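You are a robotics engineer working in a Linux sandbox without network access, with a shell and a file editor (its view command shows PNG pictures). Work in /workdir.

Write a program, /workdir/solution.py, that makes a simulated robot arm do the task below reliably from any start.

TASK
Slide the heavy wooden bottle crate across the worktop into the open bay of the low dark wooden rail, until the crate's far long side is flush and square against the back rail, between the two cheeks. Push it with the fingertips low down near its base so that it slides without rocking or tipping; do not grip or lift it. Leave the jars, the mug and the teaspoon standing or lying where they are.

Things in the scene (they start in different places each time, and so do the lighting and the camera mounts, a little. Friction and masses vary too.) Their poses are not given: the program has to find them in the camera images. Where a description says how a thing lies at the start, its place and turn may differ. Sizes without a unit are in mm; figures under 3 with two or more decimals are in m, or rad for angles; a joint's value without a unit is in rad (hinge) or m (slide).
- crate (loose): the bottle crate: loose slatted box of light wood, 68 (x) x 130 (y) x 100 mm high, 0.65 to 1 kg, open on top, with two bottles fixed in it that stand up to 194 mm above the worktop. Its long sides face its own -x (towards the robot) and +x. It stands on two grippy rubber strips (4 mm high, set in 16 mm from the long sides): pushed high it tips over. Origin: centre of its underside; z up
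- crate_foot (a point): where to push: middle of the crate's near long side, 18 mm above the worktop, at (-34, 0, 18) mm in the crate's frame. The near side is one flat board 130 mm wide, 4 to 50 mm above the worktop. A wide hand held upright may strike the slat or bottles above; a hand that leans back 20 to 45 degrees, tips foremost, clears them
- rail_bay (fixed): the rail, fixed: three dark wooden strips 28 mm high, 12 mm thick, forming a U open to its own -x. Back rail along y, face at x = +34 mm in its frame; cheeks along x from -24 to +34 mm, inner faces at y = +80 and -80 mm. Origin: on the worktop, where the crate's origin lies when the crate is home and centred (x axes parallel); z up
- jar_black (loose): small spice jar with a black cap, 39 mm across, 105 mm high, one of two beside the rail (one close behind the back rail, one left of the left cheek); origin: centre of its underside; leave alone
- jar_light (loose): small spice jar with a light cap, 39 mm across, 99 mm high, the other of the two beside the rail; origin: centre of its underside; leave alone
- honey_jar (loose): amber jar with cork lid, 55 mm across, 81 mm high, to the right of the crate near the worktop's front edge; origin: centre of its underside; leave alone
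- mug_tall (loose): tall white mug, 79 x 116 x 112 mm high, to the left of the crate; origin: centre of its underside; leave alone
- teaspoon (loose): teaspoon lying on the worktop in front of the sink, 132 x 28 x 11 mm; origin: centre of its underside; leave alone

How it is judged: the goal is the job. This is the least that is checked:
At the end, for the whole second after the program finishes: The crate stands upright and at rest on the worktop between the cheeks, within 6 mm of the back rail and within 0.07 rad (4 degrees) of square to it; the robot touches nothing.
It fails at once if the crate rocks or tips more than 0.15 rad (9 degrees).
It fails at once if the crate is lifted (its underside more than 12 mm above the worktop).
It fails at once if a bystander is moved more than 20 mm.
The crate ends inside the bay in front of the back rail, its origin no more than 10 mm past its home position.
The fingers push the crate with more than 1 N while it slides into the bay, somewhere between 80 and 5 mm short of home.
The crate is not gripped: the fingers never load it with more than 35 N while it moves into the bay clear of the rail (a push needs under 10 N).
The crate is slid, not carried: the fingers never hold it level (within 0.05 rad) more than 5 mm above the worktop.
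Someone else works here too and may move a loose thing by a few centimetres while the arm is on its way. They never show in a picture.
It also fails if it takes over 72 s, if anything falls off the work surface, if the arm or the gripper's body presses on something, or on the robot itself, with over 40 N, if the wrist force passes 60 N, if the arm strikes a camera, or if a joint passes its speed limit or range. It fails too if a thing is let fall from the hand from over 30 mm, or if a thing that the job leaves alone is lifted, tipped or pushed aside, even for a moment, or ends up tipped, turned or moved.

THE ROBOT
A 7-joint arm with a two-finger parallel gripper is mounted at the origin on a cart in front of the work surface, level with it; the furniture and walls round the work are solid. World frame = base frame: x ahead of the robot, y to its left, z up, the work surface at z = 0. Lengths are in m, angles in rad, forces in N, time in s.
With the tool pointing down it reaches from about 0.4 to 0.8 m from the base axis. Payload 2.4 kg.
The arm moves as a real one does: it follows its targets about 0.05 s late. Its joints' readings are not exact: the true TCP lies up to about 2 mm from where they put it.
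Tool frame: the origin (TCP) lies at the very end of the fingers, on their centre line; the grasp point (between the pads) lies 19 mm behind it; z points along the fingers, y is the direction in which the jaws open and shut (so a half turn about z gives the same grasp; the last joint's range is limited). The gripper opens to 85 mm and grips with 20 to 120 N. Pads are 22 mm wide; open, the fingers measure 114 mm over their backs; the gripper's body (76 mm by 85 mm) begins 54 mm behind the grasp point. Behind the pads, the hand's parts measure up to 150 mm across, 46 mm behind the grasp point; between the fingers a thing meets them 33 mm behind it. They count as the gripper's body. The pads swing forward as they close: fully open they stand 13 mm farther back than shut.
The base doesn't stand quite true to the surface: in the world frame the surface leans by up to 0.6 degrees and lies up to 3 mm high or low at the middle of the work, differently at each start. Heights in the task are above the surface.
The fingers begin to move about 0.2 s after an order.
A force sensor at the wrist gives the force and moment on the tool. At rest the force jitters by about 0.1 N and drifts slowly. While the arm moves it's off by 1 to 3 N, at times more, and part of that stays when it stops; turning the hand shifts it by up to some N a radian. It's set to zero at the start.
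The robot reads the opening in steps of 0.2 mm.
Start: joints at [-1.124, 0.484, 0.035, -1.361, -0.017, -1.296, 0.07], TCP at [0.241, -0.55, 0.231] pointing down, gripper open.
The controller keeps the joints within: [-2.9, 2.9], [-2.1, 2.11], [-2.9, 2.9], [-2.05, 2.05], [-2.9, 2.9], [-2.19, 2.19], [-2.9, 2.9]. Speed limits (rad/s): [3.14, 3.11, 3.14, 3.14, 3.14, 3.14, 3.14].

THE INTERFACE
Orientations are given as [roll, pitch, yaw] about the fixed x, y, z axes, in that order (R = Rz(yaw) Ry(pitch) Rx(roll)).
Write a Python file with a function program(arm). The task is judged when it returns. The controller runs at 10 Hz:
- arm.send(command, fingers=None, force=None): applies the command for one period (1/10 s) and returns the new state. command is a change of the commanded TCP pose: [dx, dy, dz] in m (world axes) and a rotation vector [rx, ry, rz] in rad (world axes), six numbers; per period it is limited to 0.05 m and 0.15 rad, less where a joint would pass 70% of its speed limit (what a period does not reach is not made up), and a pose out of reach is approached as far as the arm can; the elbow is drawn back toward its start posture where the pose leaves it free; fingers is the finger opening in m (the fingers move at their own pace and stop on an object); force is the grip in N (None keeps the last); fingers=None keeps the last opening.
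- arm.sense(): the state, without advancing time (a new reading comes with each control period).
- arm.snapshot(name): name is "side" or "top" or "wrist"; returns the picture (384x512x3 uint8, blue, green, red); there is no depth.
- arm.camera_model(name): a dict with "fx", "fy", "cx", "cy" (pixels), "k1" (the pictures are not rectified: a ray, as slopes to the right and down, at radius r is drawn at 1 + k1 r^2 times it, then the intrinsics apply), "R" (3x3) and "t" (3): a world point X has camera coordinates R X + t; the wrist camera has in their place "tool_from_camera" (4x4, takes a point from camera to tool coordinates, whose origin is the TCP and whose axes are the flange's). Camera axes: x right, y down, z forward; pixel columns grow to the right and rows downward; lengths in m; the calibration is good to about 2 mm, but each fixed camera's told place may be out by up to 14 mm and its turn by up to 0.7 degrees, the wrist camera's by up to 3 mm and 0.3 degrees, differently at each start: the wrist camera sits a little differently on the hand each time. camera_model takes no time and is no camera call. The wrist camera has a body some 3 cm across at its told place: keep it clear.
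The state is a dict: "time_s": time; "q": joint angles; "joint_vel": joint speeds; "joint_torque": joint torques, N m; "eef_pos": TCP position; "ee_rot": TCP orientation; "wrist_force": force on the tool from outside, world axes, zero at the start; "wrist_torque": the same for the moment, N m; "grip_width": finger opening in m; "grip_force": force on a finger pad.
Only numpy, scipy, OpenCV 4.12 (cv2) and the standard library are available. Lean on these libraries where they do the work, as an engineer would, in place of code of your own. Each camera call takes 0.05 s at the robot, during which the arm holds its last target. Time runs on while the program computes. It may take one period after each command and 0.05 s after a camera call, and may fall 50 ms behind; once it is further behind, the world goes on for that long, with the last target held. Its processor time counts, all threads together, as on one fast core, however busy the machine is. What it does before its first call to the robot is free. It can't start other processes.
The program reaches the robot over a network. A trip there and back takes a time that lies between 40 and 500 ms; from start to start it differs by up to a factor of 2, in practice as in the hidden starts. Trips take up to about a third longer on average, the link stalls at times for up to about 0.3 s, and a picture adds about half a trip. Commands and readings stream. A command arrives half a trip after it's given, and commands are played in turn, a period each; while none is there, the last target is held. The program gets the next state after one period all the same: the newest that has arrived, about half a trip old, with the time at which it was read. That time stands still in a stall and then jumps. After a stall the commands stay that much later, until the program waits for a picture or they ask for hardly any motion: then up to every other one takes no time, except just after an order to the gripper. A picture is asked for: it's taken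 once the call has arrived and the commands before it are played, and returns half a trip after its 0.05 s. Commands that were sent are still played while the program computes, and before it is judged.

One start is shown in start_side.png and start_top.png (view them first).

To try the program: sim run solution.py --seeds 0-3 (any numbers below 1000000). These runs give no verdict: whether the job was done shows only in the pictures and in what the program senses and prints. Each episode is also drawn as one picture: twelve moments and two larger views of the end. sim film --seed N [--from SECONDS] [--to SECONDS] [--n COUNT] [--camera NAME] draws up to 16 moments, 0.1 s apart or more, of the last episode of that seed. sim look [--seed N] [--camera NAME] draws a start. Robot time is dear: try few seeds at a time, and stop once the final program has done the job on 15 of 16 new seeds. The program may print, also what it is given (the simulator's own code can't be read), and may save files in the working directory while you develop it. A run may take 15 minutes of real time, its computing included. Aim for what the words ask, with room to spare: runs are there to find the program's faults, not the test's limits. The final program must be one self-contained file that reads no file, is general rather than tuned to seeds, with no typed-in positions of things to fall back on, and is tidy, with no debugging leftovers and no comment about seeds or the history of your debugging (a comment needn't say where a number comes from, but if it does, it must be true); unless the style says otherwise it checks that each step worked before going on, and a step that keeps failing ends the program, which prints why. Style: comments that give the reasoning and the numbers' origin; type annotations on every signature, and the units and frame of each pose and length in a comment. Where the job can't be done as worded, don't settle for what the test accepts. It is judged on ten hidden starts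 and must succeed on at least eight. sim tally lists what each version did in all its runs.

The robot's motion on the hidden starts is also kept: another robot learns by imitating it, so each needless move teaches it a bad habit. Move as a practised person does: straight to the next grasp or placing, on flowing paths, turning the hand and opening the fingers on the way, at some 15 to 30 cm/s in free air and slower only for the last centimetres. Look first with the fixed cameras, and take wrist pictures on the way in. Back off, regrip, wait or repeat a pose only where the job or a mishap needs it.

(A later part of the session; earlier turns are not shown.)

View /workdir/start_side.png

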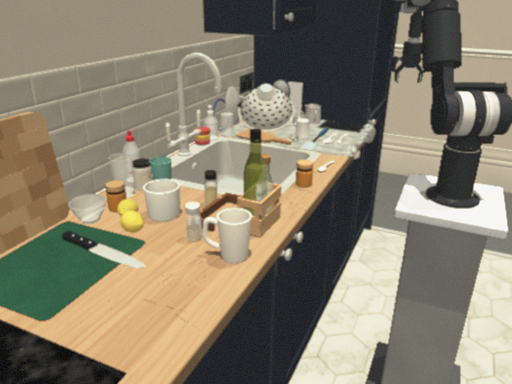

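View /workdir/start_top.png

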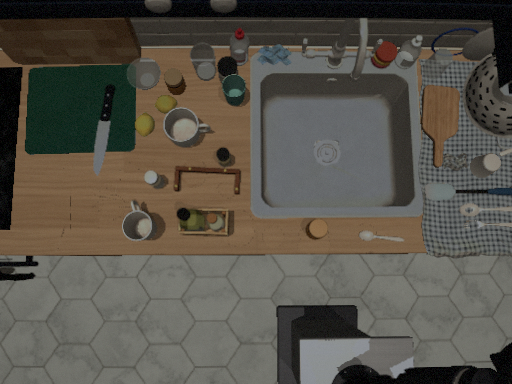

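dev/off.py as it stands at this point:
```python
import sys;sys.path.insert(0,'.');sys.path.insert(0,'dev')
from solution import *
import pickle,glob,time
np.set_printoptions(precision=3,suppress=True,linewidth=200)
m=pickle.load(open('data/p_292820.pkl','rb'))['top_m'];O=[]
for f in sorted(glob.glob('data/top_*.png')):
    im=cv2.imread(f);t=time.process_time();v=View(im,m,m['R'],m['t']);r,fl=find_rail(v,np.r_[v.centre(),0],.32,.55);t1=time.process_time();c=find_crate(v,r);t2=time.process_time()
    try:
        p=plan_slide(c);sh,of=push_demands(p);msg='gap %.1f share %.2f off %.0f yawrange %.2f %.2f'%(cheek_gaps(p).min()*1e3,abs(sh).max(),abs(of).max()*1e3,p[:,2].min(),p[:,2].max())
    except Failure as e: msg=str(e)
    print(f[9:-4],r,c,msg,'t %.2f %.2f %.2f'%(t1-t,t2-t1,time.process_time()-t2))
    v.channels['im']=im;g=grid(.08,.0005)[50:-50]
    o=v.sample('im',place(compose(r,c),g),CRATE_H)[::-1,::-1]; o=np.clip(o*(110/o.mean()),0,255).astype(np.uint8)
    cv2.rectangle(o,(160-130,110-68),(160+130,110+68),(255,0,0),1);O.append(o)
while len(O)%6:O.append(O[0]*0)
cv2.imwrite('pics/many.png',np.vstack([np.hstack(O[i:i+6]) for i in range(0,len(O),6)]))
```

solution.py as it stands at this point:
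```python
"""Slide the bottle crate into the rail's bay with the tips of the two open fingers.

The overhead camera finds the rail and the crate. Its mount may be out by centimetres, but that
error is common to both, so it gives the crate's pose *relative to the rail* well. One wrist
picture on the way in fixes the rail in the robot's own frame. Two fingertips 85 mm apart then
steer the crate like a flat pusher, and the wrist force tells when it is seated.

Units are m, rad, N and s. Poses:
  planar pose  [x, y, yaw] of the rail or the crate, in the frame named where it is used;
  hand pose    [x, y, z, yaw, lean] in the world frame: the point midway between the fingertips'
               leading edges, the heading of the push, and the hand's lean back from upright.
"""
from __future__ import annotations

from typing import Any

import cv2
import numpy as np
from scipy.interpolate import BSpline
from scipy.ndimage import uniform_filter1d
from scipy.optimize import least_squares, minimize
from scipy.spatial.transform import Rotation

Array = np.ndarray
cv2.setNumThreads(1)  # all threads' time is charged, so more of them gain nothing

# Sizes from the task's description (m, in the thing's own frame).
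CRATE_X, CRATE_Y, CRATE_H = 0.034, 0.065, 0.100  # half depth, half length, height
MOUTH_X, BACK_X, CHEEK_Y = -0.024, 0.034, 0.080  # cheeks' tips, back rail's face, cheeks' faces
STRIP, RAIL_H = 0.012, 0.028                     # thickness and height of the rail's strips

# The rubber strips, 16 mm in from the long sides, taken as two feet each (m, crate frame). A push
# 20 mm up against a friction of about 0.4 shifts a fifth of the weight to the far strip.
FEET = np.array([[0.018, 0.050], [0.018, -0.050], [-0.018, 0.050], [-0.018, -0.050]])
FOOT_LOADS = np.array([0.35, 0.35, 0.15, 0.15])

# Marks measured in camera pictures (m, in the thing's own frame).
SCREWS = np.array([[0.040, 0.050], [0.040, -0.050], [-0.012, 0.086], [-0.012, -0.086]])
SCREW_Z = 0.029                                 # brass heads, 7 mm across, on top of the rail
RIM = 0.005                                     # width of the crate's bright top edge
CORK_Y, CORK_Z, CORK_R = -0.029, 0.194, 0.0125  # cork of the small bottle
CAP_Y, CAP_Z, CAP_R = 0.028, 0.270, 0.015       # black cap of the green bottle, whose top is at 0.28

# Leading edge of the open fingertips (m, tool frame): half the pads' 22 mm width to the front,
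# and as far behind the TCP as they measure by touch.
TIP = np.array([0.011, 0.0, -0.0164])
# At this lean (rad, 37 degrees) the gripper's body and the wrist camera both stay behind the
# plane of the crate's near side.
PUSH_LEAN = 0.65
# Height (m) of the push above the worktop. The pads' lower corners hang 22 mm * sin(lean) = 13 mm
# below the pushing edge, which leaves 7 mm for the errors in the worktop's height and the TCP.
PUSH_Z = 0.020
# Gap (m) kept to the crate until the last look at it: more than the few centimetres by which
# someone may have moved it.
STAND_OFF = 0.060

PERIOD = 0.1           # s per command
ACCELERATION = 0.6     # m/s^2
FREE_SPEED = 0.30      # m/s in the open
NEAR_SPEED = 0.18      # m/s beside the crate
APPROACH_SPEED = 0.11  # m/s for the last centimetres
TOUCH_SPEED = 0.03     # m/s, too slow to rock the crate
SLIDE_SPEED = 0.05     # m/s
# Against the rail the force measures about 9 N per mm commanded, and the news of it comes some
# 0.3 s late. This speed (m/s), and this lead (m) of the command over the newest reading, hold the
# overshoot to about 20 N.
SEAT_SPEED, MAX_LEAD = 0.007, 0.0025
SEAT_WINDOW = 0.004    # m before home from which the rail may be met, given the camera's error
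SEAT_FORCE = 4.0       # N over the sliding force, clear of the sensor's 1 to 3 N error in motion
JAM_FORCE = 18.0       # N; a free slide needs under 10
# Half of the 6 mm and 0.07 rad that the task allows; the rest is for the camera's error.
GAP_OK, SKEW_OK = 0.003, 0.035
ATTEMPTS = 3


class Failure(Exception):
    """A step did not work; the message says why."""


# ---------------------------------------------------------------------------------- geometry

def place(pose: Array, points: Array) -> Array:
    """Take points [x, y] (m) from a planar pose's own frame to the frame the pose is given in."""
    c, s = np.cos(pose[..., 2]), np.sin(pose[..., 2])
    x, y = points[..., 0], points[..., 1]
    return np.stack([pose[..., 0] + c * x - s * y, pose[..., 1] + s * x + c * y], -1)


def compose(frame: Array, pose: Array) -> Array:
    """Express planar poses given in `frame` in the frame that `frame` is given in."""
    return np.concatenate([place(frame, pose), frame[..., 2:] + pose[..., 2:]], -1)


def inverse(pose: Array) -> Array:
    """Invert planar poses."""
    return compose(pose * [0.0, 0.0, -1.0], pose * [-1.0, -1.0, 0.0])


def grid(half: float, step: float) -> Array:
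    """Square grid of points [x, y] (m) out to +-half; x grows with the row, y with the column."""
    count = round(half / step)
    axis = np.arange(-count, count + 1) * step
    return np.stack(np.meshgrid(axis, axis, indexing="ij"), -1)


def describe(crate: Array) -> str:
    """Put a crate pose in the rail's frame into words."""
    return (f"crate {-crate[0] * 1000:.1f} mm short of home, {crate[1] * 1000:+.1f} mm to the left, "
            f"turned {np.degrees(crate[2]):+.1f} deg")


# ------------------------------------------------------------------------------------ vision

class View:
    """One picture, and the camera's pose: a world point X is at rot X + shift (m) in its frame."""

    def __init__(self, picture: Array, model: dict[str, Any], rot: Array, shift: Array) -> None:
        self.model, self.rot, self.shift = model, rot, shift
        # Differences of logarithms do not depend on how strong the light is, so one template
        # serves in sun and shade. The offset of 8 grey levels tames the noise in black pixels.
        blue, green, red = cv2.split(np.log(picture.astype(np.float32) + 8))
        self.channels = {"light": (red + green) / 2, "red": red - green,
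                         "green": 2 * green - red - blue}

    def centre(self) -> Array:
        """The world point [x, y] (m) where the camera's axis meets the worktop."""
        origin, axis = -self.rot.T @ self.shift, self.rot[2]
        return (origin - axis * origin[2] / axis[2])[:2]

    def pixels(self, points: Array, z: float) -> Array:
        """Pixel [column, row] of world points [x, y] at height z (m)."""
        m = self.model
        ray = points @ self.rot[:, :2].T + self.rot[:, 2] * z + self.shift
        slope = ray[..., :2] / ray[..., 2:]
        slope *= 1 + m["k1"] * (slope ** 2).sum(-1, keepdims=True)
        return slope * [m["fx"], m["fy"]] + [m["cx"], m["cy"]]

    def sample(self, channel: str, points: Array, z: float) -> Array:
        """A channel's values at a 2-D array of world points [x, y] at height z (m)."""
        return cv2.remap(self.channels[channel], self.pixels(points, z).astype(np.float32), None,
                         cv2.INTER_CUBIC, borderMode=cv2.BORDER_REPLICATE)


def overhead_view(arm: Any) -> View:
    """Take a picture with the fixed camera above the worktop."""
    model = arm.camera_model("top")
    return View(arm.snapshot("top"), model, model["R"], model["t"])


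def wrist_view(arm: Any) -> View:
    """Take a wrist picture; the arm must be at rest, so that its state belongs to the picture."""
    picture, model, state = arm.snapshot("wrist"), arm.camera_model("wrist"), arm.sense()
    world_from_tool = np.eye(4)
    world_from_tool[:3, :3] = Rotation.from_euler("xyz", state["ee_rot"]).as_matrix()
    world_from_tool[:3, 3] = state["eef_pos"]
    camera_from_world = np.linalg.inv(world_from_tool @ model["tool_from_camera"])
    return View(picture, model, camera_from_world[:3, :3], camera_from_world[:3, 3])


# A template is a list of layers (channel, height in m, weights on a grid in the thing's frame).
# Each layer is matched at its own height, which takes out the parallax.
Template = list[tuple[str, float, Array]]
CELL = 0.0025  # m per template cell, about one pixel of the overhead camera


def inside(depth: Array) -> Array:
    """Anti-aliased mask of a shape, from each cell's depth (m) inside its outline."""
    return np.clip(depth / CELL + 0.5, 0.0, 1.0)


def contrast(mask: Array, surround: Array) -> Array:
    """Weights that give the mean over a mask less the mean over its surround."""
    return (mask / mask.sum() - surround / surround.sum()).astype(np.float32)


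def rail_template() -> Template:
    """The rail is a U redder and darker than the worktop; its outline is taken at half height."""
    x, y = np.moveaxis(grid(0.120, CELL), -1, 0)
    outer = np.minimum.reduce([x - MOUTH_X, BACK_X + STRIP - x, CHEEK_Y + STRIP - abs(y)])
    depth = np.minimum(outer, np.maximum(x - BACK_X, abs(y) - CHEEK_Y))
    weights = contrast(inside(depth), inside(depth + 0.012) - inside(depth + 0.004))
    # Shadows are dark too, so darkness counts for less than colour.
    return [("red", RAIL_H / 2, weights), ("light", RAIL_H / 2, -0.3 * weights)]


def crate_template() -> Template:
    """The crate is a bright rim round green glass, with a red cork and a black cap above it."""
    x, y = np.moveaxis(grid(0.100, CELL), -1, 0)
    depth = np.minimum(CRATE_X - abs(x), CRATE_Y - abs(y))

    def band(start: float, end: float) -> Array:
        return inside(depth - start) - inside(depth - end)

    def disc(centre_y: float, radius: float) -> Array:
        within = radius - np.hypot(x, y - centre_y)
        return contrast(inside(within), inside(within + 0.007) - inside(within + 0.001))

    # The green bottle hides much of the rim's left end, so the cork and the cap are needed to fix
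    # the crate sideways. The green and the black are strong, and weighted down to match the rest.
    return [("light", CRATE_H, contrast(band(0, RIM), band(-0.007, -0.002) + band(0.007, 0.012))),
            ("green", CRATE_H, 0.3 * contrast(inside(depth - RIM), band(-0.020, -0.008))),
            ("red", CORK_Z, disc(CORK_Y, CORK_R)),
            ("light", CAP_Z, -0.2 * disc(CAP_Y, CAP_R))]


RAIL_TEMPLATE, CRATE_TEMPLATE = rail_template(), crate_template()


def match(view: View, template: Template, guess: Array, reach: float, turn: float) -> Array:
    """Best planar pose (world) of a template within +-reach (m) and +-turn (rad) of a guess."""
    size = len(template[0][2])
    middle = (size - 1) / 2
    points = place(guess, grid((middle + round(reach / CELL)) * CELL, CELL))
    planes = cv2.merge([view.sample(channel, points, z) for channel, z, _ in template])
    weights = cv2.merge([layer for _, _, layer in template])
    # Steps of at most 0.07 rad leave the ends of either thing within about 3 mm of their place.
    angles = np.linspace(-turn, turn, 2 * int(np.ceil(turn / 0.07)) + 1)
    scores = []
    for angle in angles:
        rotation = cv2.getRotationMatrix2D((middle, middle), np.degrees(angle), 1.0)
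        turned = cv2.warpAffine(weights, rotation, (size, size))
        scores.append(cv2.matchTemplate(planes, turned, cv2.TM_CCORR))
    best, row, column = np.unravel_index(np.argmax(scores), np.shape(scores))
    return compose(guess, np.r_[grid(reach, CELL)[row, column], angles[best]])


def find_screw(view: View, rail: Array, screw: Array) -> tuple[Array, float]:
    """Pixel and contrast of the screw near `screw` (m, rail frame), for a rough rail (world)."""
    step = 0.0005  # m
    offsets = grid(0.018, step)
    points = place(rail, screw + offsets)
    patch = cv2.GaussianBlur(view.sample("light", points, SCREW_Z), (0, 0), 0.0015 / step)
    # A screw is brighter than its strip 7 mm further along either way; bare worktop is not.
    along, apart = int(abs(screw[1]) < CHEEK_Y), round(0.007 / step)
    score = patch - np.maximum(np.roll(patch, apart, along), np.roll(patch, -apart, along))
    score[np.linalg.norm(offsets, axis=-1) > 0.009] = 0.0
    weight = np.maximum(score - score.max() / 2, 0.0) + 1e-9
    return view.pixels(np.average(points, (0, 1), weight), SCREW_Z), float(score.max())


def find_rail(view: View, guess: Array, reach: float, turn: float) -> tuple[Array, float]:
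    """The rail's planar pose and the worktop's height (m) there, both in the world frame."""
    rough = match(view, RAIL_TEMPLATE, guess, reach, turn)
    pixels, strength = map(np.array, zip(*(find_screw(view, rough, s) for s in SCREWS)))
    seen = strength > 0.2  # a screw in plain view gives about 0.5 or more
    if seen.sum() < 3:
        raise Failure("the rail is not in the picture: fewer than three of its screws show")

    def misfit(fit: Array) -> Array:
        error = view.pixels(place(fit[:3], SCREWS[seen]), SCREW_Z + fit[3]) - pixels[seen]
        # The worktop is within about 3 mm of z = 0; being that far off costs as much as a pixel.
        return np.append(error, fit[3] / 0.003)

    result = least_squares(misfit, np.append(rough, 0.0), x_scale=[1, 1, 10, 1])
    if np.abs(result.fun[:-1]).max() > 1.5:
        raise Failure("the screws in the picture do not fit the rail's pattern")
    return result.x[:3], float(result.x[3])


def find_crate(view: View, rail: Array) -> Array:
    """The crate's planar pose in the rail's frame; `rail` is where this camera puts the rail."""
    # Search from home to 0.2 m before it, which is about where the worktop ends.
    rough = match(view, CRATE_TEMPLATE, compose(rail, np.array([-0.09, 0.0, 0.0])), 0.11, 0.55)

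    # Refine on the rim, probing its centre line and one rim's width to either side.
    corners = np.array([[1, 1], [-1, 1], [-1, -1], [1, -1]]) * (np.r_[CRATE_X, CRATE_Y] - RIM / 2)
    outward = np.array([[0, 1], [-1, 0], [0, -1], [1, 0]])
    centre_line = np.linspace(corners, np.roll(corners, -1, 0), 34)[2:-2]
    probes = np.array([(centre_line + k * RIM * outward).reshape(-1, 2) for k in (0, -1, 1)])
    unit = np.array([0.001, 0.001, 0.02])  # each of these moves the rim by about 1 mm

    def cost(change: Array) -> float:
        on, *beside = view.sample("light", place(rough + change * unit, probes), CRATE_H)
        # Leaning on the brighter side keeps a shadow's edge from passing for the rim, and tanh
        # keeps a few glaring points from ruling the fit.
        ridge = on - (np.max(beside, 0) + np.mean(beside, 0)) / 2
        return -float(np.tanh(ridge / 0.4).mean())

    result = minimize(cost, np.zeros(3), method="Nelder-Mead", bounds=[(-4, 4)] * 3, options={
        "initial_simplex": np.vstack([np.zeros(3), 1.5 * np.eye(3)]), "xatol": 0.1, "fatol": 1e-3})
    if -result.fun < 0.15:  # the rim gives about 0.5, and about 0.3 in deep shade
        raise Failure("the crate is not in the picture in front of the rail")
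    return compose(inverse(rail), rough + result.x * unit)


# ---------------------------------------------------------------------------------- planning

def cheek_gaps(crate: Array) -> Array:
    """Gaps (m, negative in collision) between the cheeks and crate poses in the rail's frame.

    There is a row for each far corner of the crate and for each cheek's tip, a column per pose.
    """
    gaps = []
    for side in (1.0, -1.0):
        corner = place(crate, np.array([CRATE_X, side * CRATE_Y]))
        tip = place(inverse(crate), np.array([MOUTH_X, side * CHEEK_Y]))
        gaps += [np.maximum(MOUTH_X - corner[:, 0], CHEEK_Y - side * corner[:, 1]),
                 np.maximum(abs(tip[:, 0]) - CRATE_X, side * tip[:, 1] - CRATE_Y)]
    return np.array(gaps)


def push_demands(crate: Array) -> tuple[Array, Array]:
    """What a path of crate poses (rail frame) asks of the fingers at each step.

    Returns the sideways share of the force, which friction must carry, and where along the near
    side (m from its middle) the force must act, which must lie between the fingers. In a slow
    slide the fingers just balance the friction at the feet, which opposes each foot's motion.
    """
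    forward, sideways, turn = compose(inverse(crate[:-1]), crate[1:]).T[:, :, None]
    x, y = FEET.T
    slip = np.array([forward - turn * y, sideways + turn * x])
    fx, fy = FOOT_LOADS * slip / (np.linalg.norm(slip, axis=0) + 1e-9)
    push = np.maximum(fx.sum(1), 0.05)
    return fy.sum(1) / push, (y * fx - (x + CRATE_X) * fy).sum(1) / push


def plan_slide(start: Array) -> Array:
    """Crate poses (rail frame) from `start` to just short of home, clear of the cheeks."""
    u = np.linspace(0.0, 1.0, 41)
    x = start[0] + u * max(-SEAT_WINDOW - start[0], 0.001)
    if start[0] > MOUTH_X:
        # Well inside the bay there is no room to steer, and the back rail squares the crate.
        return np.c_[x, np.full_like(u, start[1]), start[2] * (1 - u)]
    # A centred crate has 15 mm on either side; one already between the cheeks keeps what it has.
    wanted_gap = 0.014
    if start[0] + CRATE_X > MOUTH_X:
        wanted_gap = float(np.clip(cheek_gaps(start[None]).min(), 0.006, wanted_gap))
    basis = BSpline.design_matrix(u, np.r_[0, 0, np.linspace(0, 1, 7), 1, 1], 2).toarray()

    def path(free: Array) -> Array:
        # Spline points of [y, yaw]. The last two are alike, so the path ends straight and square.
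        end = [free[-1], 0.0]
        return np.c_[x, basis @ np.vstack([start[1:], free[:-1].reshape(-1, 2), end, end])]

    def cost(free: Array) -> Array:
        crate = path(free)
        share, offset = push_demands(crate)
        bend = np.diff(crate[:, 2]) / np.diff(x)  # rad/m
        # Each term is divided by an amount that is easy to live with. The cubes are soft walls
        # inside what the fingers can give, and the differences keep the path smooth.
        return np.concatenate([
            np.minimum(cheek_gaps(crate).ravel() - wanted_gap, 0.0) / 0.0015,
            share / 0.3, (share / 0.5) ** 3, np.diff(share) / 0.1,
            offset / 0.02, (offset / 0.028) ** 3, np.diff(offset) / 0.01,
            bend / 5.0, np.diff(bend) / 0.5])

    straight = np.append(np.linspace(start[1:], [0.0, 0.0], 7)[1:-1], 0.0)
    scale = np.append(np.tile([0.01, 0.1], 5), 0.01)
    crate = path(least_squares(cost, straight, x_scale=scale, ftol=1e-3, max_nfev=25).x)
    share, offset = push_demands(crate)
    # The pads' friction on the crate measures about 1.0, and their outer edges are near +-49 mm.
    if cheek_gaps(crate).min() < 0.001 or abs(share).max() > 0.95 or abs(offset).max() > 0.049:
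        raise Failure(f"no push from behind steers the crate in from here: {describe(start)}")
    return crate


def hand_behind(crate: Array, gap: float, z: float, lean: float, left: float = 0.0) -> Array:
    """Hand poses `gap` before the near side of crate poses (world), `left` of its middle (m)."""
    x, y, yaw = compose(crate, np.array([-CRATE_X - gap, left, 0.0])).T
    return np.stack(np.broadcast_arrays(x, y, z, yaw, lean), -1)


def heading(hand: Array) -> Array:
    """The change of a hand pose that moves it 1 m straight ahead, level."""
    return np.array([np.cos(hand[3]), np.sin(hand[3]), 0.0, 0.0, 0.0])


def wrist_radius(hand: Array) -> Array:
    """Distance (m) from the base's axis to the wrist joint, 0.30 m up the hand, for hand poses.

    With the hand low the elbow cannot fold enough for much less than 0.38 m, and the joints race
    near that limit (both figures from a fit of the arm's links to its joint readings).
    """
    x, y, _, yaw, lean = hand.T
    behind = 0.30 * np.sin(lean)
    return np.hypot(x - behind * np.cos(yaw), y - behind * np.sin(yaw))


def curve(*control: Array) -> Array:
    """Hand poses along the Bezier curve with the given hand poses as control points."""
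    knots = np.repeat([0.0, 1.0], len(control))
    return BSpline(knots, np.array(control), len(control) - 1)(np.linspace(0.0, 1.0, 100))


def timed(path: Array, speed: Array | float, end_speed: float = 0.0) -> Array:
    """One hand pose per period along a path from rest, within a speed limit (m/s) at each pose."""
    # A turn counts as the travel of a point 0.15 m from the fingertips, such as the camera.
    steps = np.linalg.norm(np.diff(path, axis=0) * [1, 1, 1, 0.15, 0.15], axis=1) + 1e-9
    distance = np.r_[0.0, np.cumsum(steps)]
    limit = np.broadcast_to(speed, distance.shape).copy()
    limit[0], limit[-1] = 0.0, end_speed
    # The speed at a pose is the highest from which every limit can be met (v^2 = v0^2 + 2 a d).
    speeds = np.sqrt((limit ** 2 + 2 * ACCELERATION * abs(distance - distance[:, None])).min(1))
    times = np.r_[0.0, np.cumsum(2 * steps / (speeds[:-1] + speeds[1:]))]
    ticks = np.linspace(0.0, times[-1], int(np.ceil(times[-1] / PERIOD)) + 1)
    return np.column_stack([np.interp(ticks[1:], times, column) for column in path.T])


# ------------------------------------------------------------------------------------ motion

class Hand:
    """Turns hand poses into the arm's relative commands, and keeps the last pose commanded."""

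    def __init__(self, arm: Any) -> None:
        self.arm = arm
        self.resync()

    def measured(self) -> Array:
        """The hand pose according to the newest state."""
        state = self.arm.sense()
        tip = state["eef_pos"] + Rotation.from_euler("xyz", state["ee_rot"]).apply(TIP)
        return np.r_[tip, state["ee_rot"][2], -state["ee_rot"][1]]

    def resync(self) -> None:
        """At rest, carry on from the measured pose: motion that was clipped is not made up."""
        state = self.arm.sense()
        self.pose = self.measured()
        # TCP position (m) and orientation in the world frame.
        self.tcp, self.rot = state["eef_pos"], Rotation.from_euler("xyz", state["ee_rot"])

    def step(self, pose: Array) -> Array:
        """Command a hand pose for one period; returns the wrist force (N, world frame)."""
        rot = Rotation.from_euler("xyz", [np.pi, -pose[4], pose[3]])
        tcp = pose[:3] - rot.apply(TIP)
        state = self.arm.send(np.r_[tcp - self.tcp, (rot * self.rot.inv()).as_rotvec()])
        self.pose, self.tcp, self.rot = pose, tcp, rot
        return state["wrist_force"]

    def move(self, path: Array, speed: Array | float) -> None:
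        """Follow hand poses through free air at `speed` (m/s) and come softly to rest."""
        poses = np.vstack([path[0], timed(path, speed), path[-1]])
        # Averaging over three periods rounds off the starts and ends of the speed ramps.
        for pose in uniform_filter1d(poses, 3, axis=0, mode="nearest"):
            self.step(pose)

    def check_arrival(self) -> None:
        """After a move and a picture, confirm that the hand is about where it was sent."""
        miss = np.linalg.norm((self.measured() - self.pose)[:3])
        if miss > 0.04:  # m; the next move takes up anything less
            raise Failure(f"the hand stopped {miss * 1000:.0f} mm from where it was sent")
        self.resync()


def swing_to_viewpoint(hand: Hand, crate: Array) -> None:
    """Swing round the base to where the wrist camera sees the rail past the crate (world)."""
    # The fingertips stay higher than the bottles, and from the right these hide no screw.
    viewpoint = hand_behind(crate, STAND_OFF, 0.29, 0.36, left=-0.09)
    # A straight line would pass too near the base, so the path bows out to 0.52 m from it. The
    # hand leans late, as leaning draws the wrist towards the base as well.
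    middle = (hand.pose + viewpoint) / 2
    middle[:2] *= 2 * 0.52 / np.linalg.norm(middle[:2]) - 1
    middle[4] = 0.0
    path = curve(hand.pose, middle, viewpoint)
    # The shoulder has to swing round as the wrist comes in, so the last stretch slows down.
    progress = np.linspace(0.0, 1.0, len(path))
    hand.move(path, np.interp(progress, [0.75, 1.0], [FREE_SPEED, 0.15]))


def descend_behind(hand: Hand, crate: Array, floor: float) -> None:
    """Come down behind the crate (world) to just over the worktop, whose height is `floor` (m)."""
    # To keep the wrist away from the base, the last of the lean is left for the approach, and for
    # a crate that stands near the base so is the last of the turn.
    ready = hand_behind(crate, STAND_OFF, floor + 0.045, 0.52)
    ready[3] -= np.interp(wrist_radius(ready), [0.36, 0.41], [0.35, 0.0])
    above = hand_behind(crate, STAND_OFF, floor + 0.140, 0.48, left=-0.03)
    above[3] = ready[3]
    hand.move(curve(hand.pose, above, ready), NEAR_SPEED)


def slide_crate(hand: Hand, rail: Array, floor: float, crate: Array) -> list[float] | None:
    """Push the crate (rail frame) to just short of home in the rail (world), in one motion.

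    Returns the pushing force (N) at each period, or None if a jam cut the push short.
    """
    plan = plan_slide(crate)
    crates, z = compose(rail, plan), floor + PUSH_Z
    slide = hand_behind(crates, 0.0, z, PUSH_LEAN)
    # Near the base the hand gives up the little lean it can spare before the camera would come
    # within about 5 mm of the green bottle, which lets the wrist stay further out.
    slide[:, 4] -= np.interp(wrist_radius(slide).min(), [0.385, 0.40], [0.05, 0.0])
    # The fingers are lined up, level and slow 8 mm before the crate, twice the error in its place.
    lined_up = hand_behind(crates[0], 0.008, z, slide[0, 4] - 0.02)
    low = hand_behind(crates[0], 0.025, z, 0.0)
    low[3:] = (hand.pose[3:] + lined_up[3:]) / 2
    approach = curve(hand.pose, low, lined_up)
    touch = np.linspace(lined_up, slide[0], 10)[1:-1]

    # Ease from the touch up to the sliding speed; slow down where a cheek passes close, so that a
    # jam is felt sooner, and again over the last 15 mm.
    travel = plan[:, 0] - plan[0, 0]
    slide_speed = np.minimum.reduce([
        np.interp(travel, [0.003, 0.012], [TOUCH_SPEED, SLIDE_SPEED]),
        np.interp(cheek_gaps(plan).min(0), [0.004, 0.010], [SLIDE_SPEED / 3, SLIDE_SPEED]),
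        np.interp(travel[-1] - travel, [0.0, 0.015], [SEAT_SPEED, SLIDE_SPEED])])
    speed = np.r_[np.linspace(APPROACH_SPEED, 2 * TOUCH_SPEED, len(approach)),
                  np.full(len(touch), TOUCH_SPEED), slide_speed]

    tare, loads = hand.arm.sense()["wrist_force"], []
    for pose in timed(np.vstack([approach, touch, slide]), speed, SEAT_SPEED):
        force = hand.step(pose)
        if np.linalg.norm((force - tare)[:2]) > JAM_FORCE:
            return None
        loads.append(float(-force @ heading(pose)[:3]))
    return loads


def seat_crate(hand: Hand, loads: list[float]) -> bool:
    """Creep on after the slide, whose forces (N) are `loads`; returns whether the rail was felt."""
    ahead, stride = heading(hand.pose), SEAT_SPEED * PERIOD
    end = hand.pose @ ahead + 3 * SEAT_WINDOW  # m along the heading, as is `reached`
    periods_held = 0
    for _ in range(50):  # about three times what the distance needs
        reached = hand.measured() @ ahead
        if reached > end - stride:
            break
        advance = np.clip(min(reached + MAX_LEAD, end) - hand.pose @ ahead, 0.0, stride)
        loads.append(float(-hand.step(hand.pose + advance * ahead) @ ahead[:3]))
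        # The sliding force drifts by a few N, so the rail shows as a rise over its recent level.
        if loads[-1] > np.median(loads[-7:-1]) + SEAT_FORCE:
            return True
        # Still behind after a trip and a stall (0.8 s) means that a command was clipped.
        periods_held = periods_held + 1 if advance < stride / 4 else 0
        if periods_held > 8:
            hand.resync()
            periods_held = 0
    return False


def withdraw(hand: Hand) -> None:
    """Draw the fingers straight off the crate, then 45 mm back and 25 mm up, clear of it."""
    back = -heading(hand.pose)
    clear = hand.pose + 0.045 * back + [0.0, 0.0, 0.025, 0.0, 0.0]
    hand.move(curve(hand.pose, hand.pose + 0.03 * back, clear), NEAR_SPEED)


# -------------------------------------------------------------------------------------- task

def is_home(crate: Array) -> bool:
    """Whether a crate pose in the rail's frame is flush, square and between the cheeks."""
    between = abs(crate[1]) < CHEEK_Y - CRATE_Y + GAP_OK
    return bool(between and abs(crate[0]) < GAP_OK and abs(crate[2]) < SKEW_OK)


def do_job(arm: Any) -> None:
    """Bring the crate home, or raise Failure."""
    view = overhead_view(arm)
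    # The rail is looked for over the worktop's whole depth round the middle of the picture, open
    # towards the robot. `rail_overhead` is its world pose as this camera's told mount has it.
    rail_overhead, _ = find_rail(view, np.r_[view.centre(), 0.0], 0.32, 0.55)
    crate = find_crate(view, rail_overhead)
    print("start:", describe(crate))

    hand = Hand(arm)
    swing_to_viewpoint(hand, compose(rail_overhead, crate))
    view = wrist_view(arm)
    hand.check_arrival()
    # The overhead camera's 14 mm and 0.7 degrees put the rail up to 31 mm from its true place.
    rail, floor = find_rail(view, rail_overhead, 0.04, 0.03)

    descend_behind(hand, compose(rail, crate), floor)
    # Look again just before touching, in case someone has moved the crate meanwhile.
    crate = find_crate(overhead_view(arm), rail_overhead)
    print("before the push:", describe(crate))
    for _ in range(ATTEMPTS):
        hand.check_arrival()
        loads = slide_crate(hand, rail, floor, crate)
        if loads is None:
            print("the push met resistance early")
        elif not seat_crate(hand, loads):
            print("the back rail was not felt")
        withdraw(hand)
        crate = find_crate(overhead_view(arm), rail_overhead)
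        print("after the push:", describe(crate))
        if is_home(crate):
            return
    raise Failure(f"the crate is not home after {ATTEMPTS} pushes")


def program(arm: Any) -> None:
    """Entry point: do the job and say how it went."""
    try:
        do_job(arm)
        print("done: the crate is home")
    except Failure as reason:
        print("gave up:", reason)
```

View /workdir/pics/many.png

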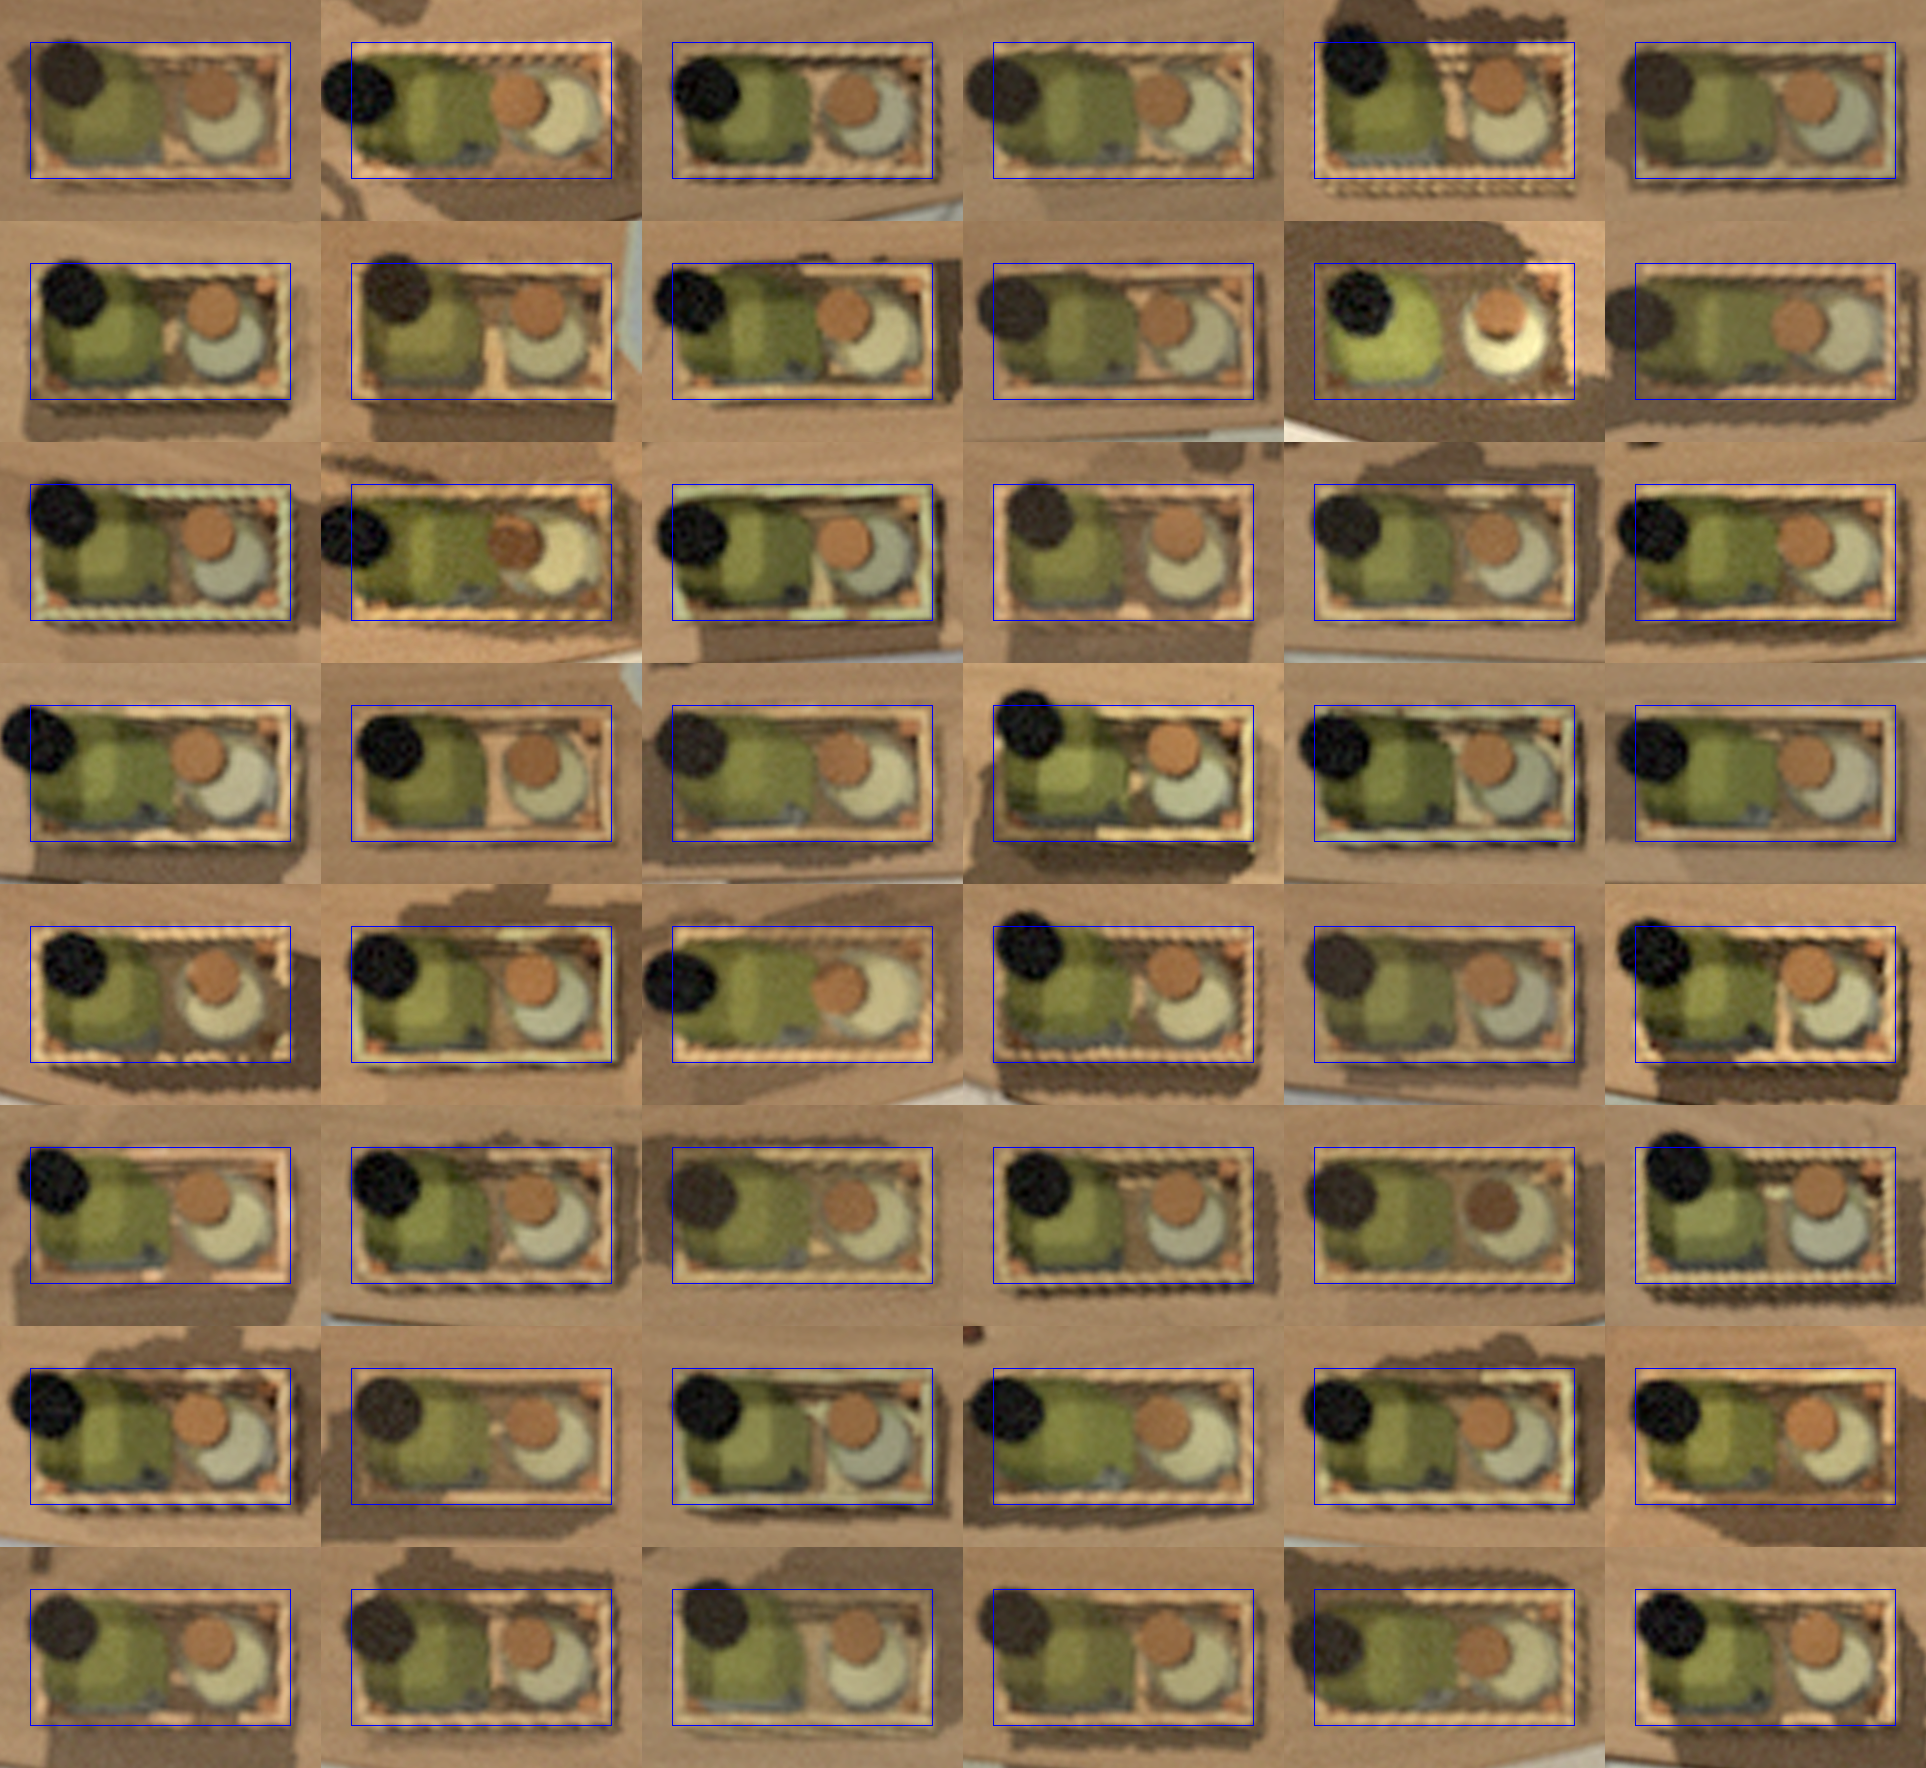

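```bash
cd /workdir; cat > dev/wm.py <<'E'
import sys;sys.path.insert(0,'.')
from solution import *
import pickle,glob
np.set_printoptions(precision=2,suppress=True,linewidth=220)
for f in sorted(glob.glob('data/r_*.pkl')+glob.glob('data/e_*.pkl')):
    log,pics=pickle.load(open(f,'rb'))
    v=View(pics[0][1],pics[0][2],pics[0][2]['R'],pics[0][2]['t']);ro,_=find_rail(v,np.r_[v.centre(),0],.32,.55)
    class A:
        snapshot=lambda s,n:pics[1][1];camera_model=lambda s,n:pics[1][2];sense=lambda s:pics[1][3]
    w=wrist_view(A());rough=match(w,RAIL_TEMPLATE,ro,.04,.03);r,fl=find_rail(w,ro,.04,.03);S=[find_screw(w,rough,s) for s in SCREWS]
    px=np.array([s[0] for s in S])
    print(f[5:],np.array([s[1] for s in S]),'res %.2f'%abs(w.pixels(place(r,SCREWS),SCREW_Z+fl)-px).max(),'rough off %.1f'%(np.linalg.norm(place(r,SCREWS)-place(rough,SCREWS),axis=1).max()*1e3),(r-ro)*1e3,px.min(0).round())
E
python3 dev/wm.py
(cat solution.py; cat <<'E'
_fc,_ps,_sc=find_crate,plan_slide,seat_crate
N={'f':0,'p':0}
def find_crate(v,r):
    N['f']+=1;c=_fc(v,r)
    return c+[.025,-.025*np.sign(c[1]),.1] if N['f']==1 else c
def plan_slide(s):
    N['p']+=1
    if N['p']==1: return np.linspace(s,[-.089,np.sign(s[1])*.032,s[2]*.7],41)
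    p=_ps(s);print('gap',cheek_gaps(p).min(),'share',abs(push_demands(p)[0]).max());return p
def seat_crate(h,l): return True if N['p']==1 else _sc(h,l)
E
) > dev/stress.py; sim run dev/stress.py --seeds 32,64
```

```text
e_292820.pkl [0.89 0.9  0.98 1.04] res 0.37 rough off 3.9 [-12.14  -1.62   7.09] [110.  85.]
e_293983.pkl [0.76 0.72 0.83 0.7 ] res 0.24 rough off 2.8 [  7.45 -16.81  -1.61] [113.  78.]
r_240806.pkl [0.81 0.86 0.39 0.8 ] res 0.17 rough off 4.3 [-2.76  7.18  0.09] [123.  49.]
r_249758.pkl [0.85 0.68 0.8  0.83] res 0.26 rough off 2.2 [-5.64  7.86  1.3 ] [151.  40.]
r_258639.pkl [0.74 0.81 0.76 0.77] res 0.39 rough off 1.0 [ 1.83 11.11 -0.15] [120.  36.]
r_267435.pkl [0.93 0.94 0.17 0.96] res 0.63 rough off 3.5 [ 0.1  -9.06  3.3 ] [108.  50.]
r_268829.pkl [0.91 0.85 0.87 0.87] res 0.38 rough off 6.6 [17.54 16.32  5.42] [130.  41.]
r_272465.pkl [0.89 0.87 0.84 0.83] res 0.51 rough off 7.1 [1.15 2.57 2.36] [151.  49.]
r_278810.pkl [0.73 0.79 0.82 0.8 ] res 0.23 rough off 6.1 [-1.53  9.8  -8.84] [104.  40.]
r_278844.pkl [0.87 0.89 0.86 0.94] res 0.15 rough off 5.3 [11.61 -7.54  0.79] [133.  48.]
r_292820.pkl [0.86 0.84 0.94 0.94] res 0.26 rough off 4.9 [-11.62  -0.72   6.37] [118.  48.]
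r_293394.pkl [0.73 0.71 0.76 0.75] res 0.20 rough off 5.5 [ -2.03 -25.12  -8.35] [166.  53.]
r_297808.pkl [0.94 0.93 0.97 0.94] res 0.28 rough off 7.0 [-14.57  -6.46  -7.08] [125.  54.]
r_300321.pkl [0.85 0.53 0.76 0.75] res 0.29 rough off 3.9 [16.59 -9.82  1.46] [128.  34.]
seed 32: ran (18.15 s, 0.11 s of it while the program computed)
  peaks (forces smoothed over 0.04 s; joint_speed as a share of its limit): {'wrist_N': 23.27, 'joint_speed': 0.43}
  printed:
    start: crate 80.3 mm short of home, +2.0 mm to the left, turned +8.3 deg
    before the push: crate 105.4 mm short of home, +28.3 mm to the left, turned +2.9 deg
    after the push: crate 88.8 mm short of home, +30.9 mm to the left, turned +0.5 deg
    gap 0.004590400877224204 share 0.7593759008941476
    after the push: crate 0.6 mm short of home, +1.7 mm to the left, turned -0.4 deg
    done: the crate is home
seed 64: ran (17.87 s, 0.16 s of it while the program computed)
  peaks (forces smoothed over 0.04 s; joint_speed as a share of its limit): {'wrist_N': 22.25, 'joint_speed': 0.32}
  printed:
    start: crate 72.4 mm short of home, +1.1 mm to the left, turned +7.3 deg
    before the push: crate 97.3 mm short of home, -23.9 mm to the left, turned +1.8 deg
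    after the push: crate 88.0 mm short of home, -31.5 mm to the left, turned +0.4 deg
    gap 0.004029383543489667 share 0.7686537604964451
    after the push: crate -0.7 mm short of home, -1.0 mm to the left, turned +1.1 deg
    done: the crate is home
seed 32 drawn, picture: /workdir/pics/film_22_32.png
seed 64 drawn, picture: /workdir/pics/film_22_64.png
2 run
```

```bash
cd /workdir; sed -i 's/offsets = grid(0.018, step)/offsets = grid(0.021, step)/; s/axis=-1) > 0.009\] = 0.0/axis=-1) > 0.012] = 0.0  # twice the usual error of the rough fit/' solution.py; python3 dev/wm.py; OMP_NUM_THREADS=1 python3 dev/off.py | awk '{print $1,$2,$3,$4,$5}' | wc -l; python3 - <<'E'
import pickle,cv2,numpy as np
W=[cv2.resize(pickle.load(open(f'/workdir/data/r_{f}.pkl','rb'))[1][1][1][:260,:330],None,fx=2,fy=2) for f in(267435,240806,268829)]
cv2.imwrite('/workdir/pics/r.png',np.hstack(W))
E
```

View /workdir/pics/r.png

```text
e_292820.pkl [0.89 0.9  0.98 1.04] res 0.37 rough off 3.9 [-12.14  -1.62   7.09] [110.  85.]
e_293983.pkl [0.76 0.72 0.83 0.7 ] res 0.24 rough off 2.8 [  7.45 -16.81  -1.61] [113.  78.]
r_240806.pkl [0.81 0.86 0.39 0.8 ] res 0.17 rough off 4.3 [-2.76  7.18  0.09] [123.  49.]
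r_249758.pkl [0.85 0.68 0.8  0.83] res 0.26 rough off 2.2 [-5.64  7.86  1.3 ] [151.  40.]
r_258639.pkl [0.74 0.81 0.76 0.77] res 0.39 rough off 1.0 [ 1.84 11.13 -0.34] [120.  36.]
r_267435.pkl [0.93 0.94 0.17 0.96] res 0.63 rough off 3.5 [ 0.1  -9.06  3.3 ] [108.  50.]
r_268829.pkl [0.91 0.85 0.87 0.87] res 0.38 rough off 6.6 [17.54 16.32  5.42] [130.  41.]
r_272465.pkl [0.89 0.87 0.84 0.83] res 0.53 rough off 7.2 [1.18 2.59 2.48] [151.  49.]
r_278810.pkl [0.73 0.79 0.82 0.8 ] res 0.23 rough off 6.1 [-1.53  9.8  -8.84] [104.  40.]
r_278844.pkl [0.87 0.89 0.86 0.94] res 0.15 rough off 5.3 [11.61 -7.54  0.79] [133.  48.]
r_292820.pkl [0.86 0.84 0.94 0.94] res 0.26 rough off 4.9 [-11.62  -0.72   6.37] [118.  48.]
r_293394.pkl [0.73 0.71 0.76 0.75] res 0.21 rough off 5.5 [ -2.03 -25.12  -8.37] [166.  53.]
r_297808.pkl [0.94 0.93 0.97 0.94] res 0.28 rough off 7.0 [-14.57  -6.46  -7.21] [125.  54.]
r_300321.pkl [0.85 0.53 0.76 0.75] res 0.29 rough off 3.9 [16.59 -9.82  1.46] [128.  34.]
48
```

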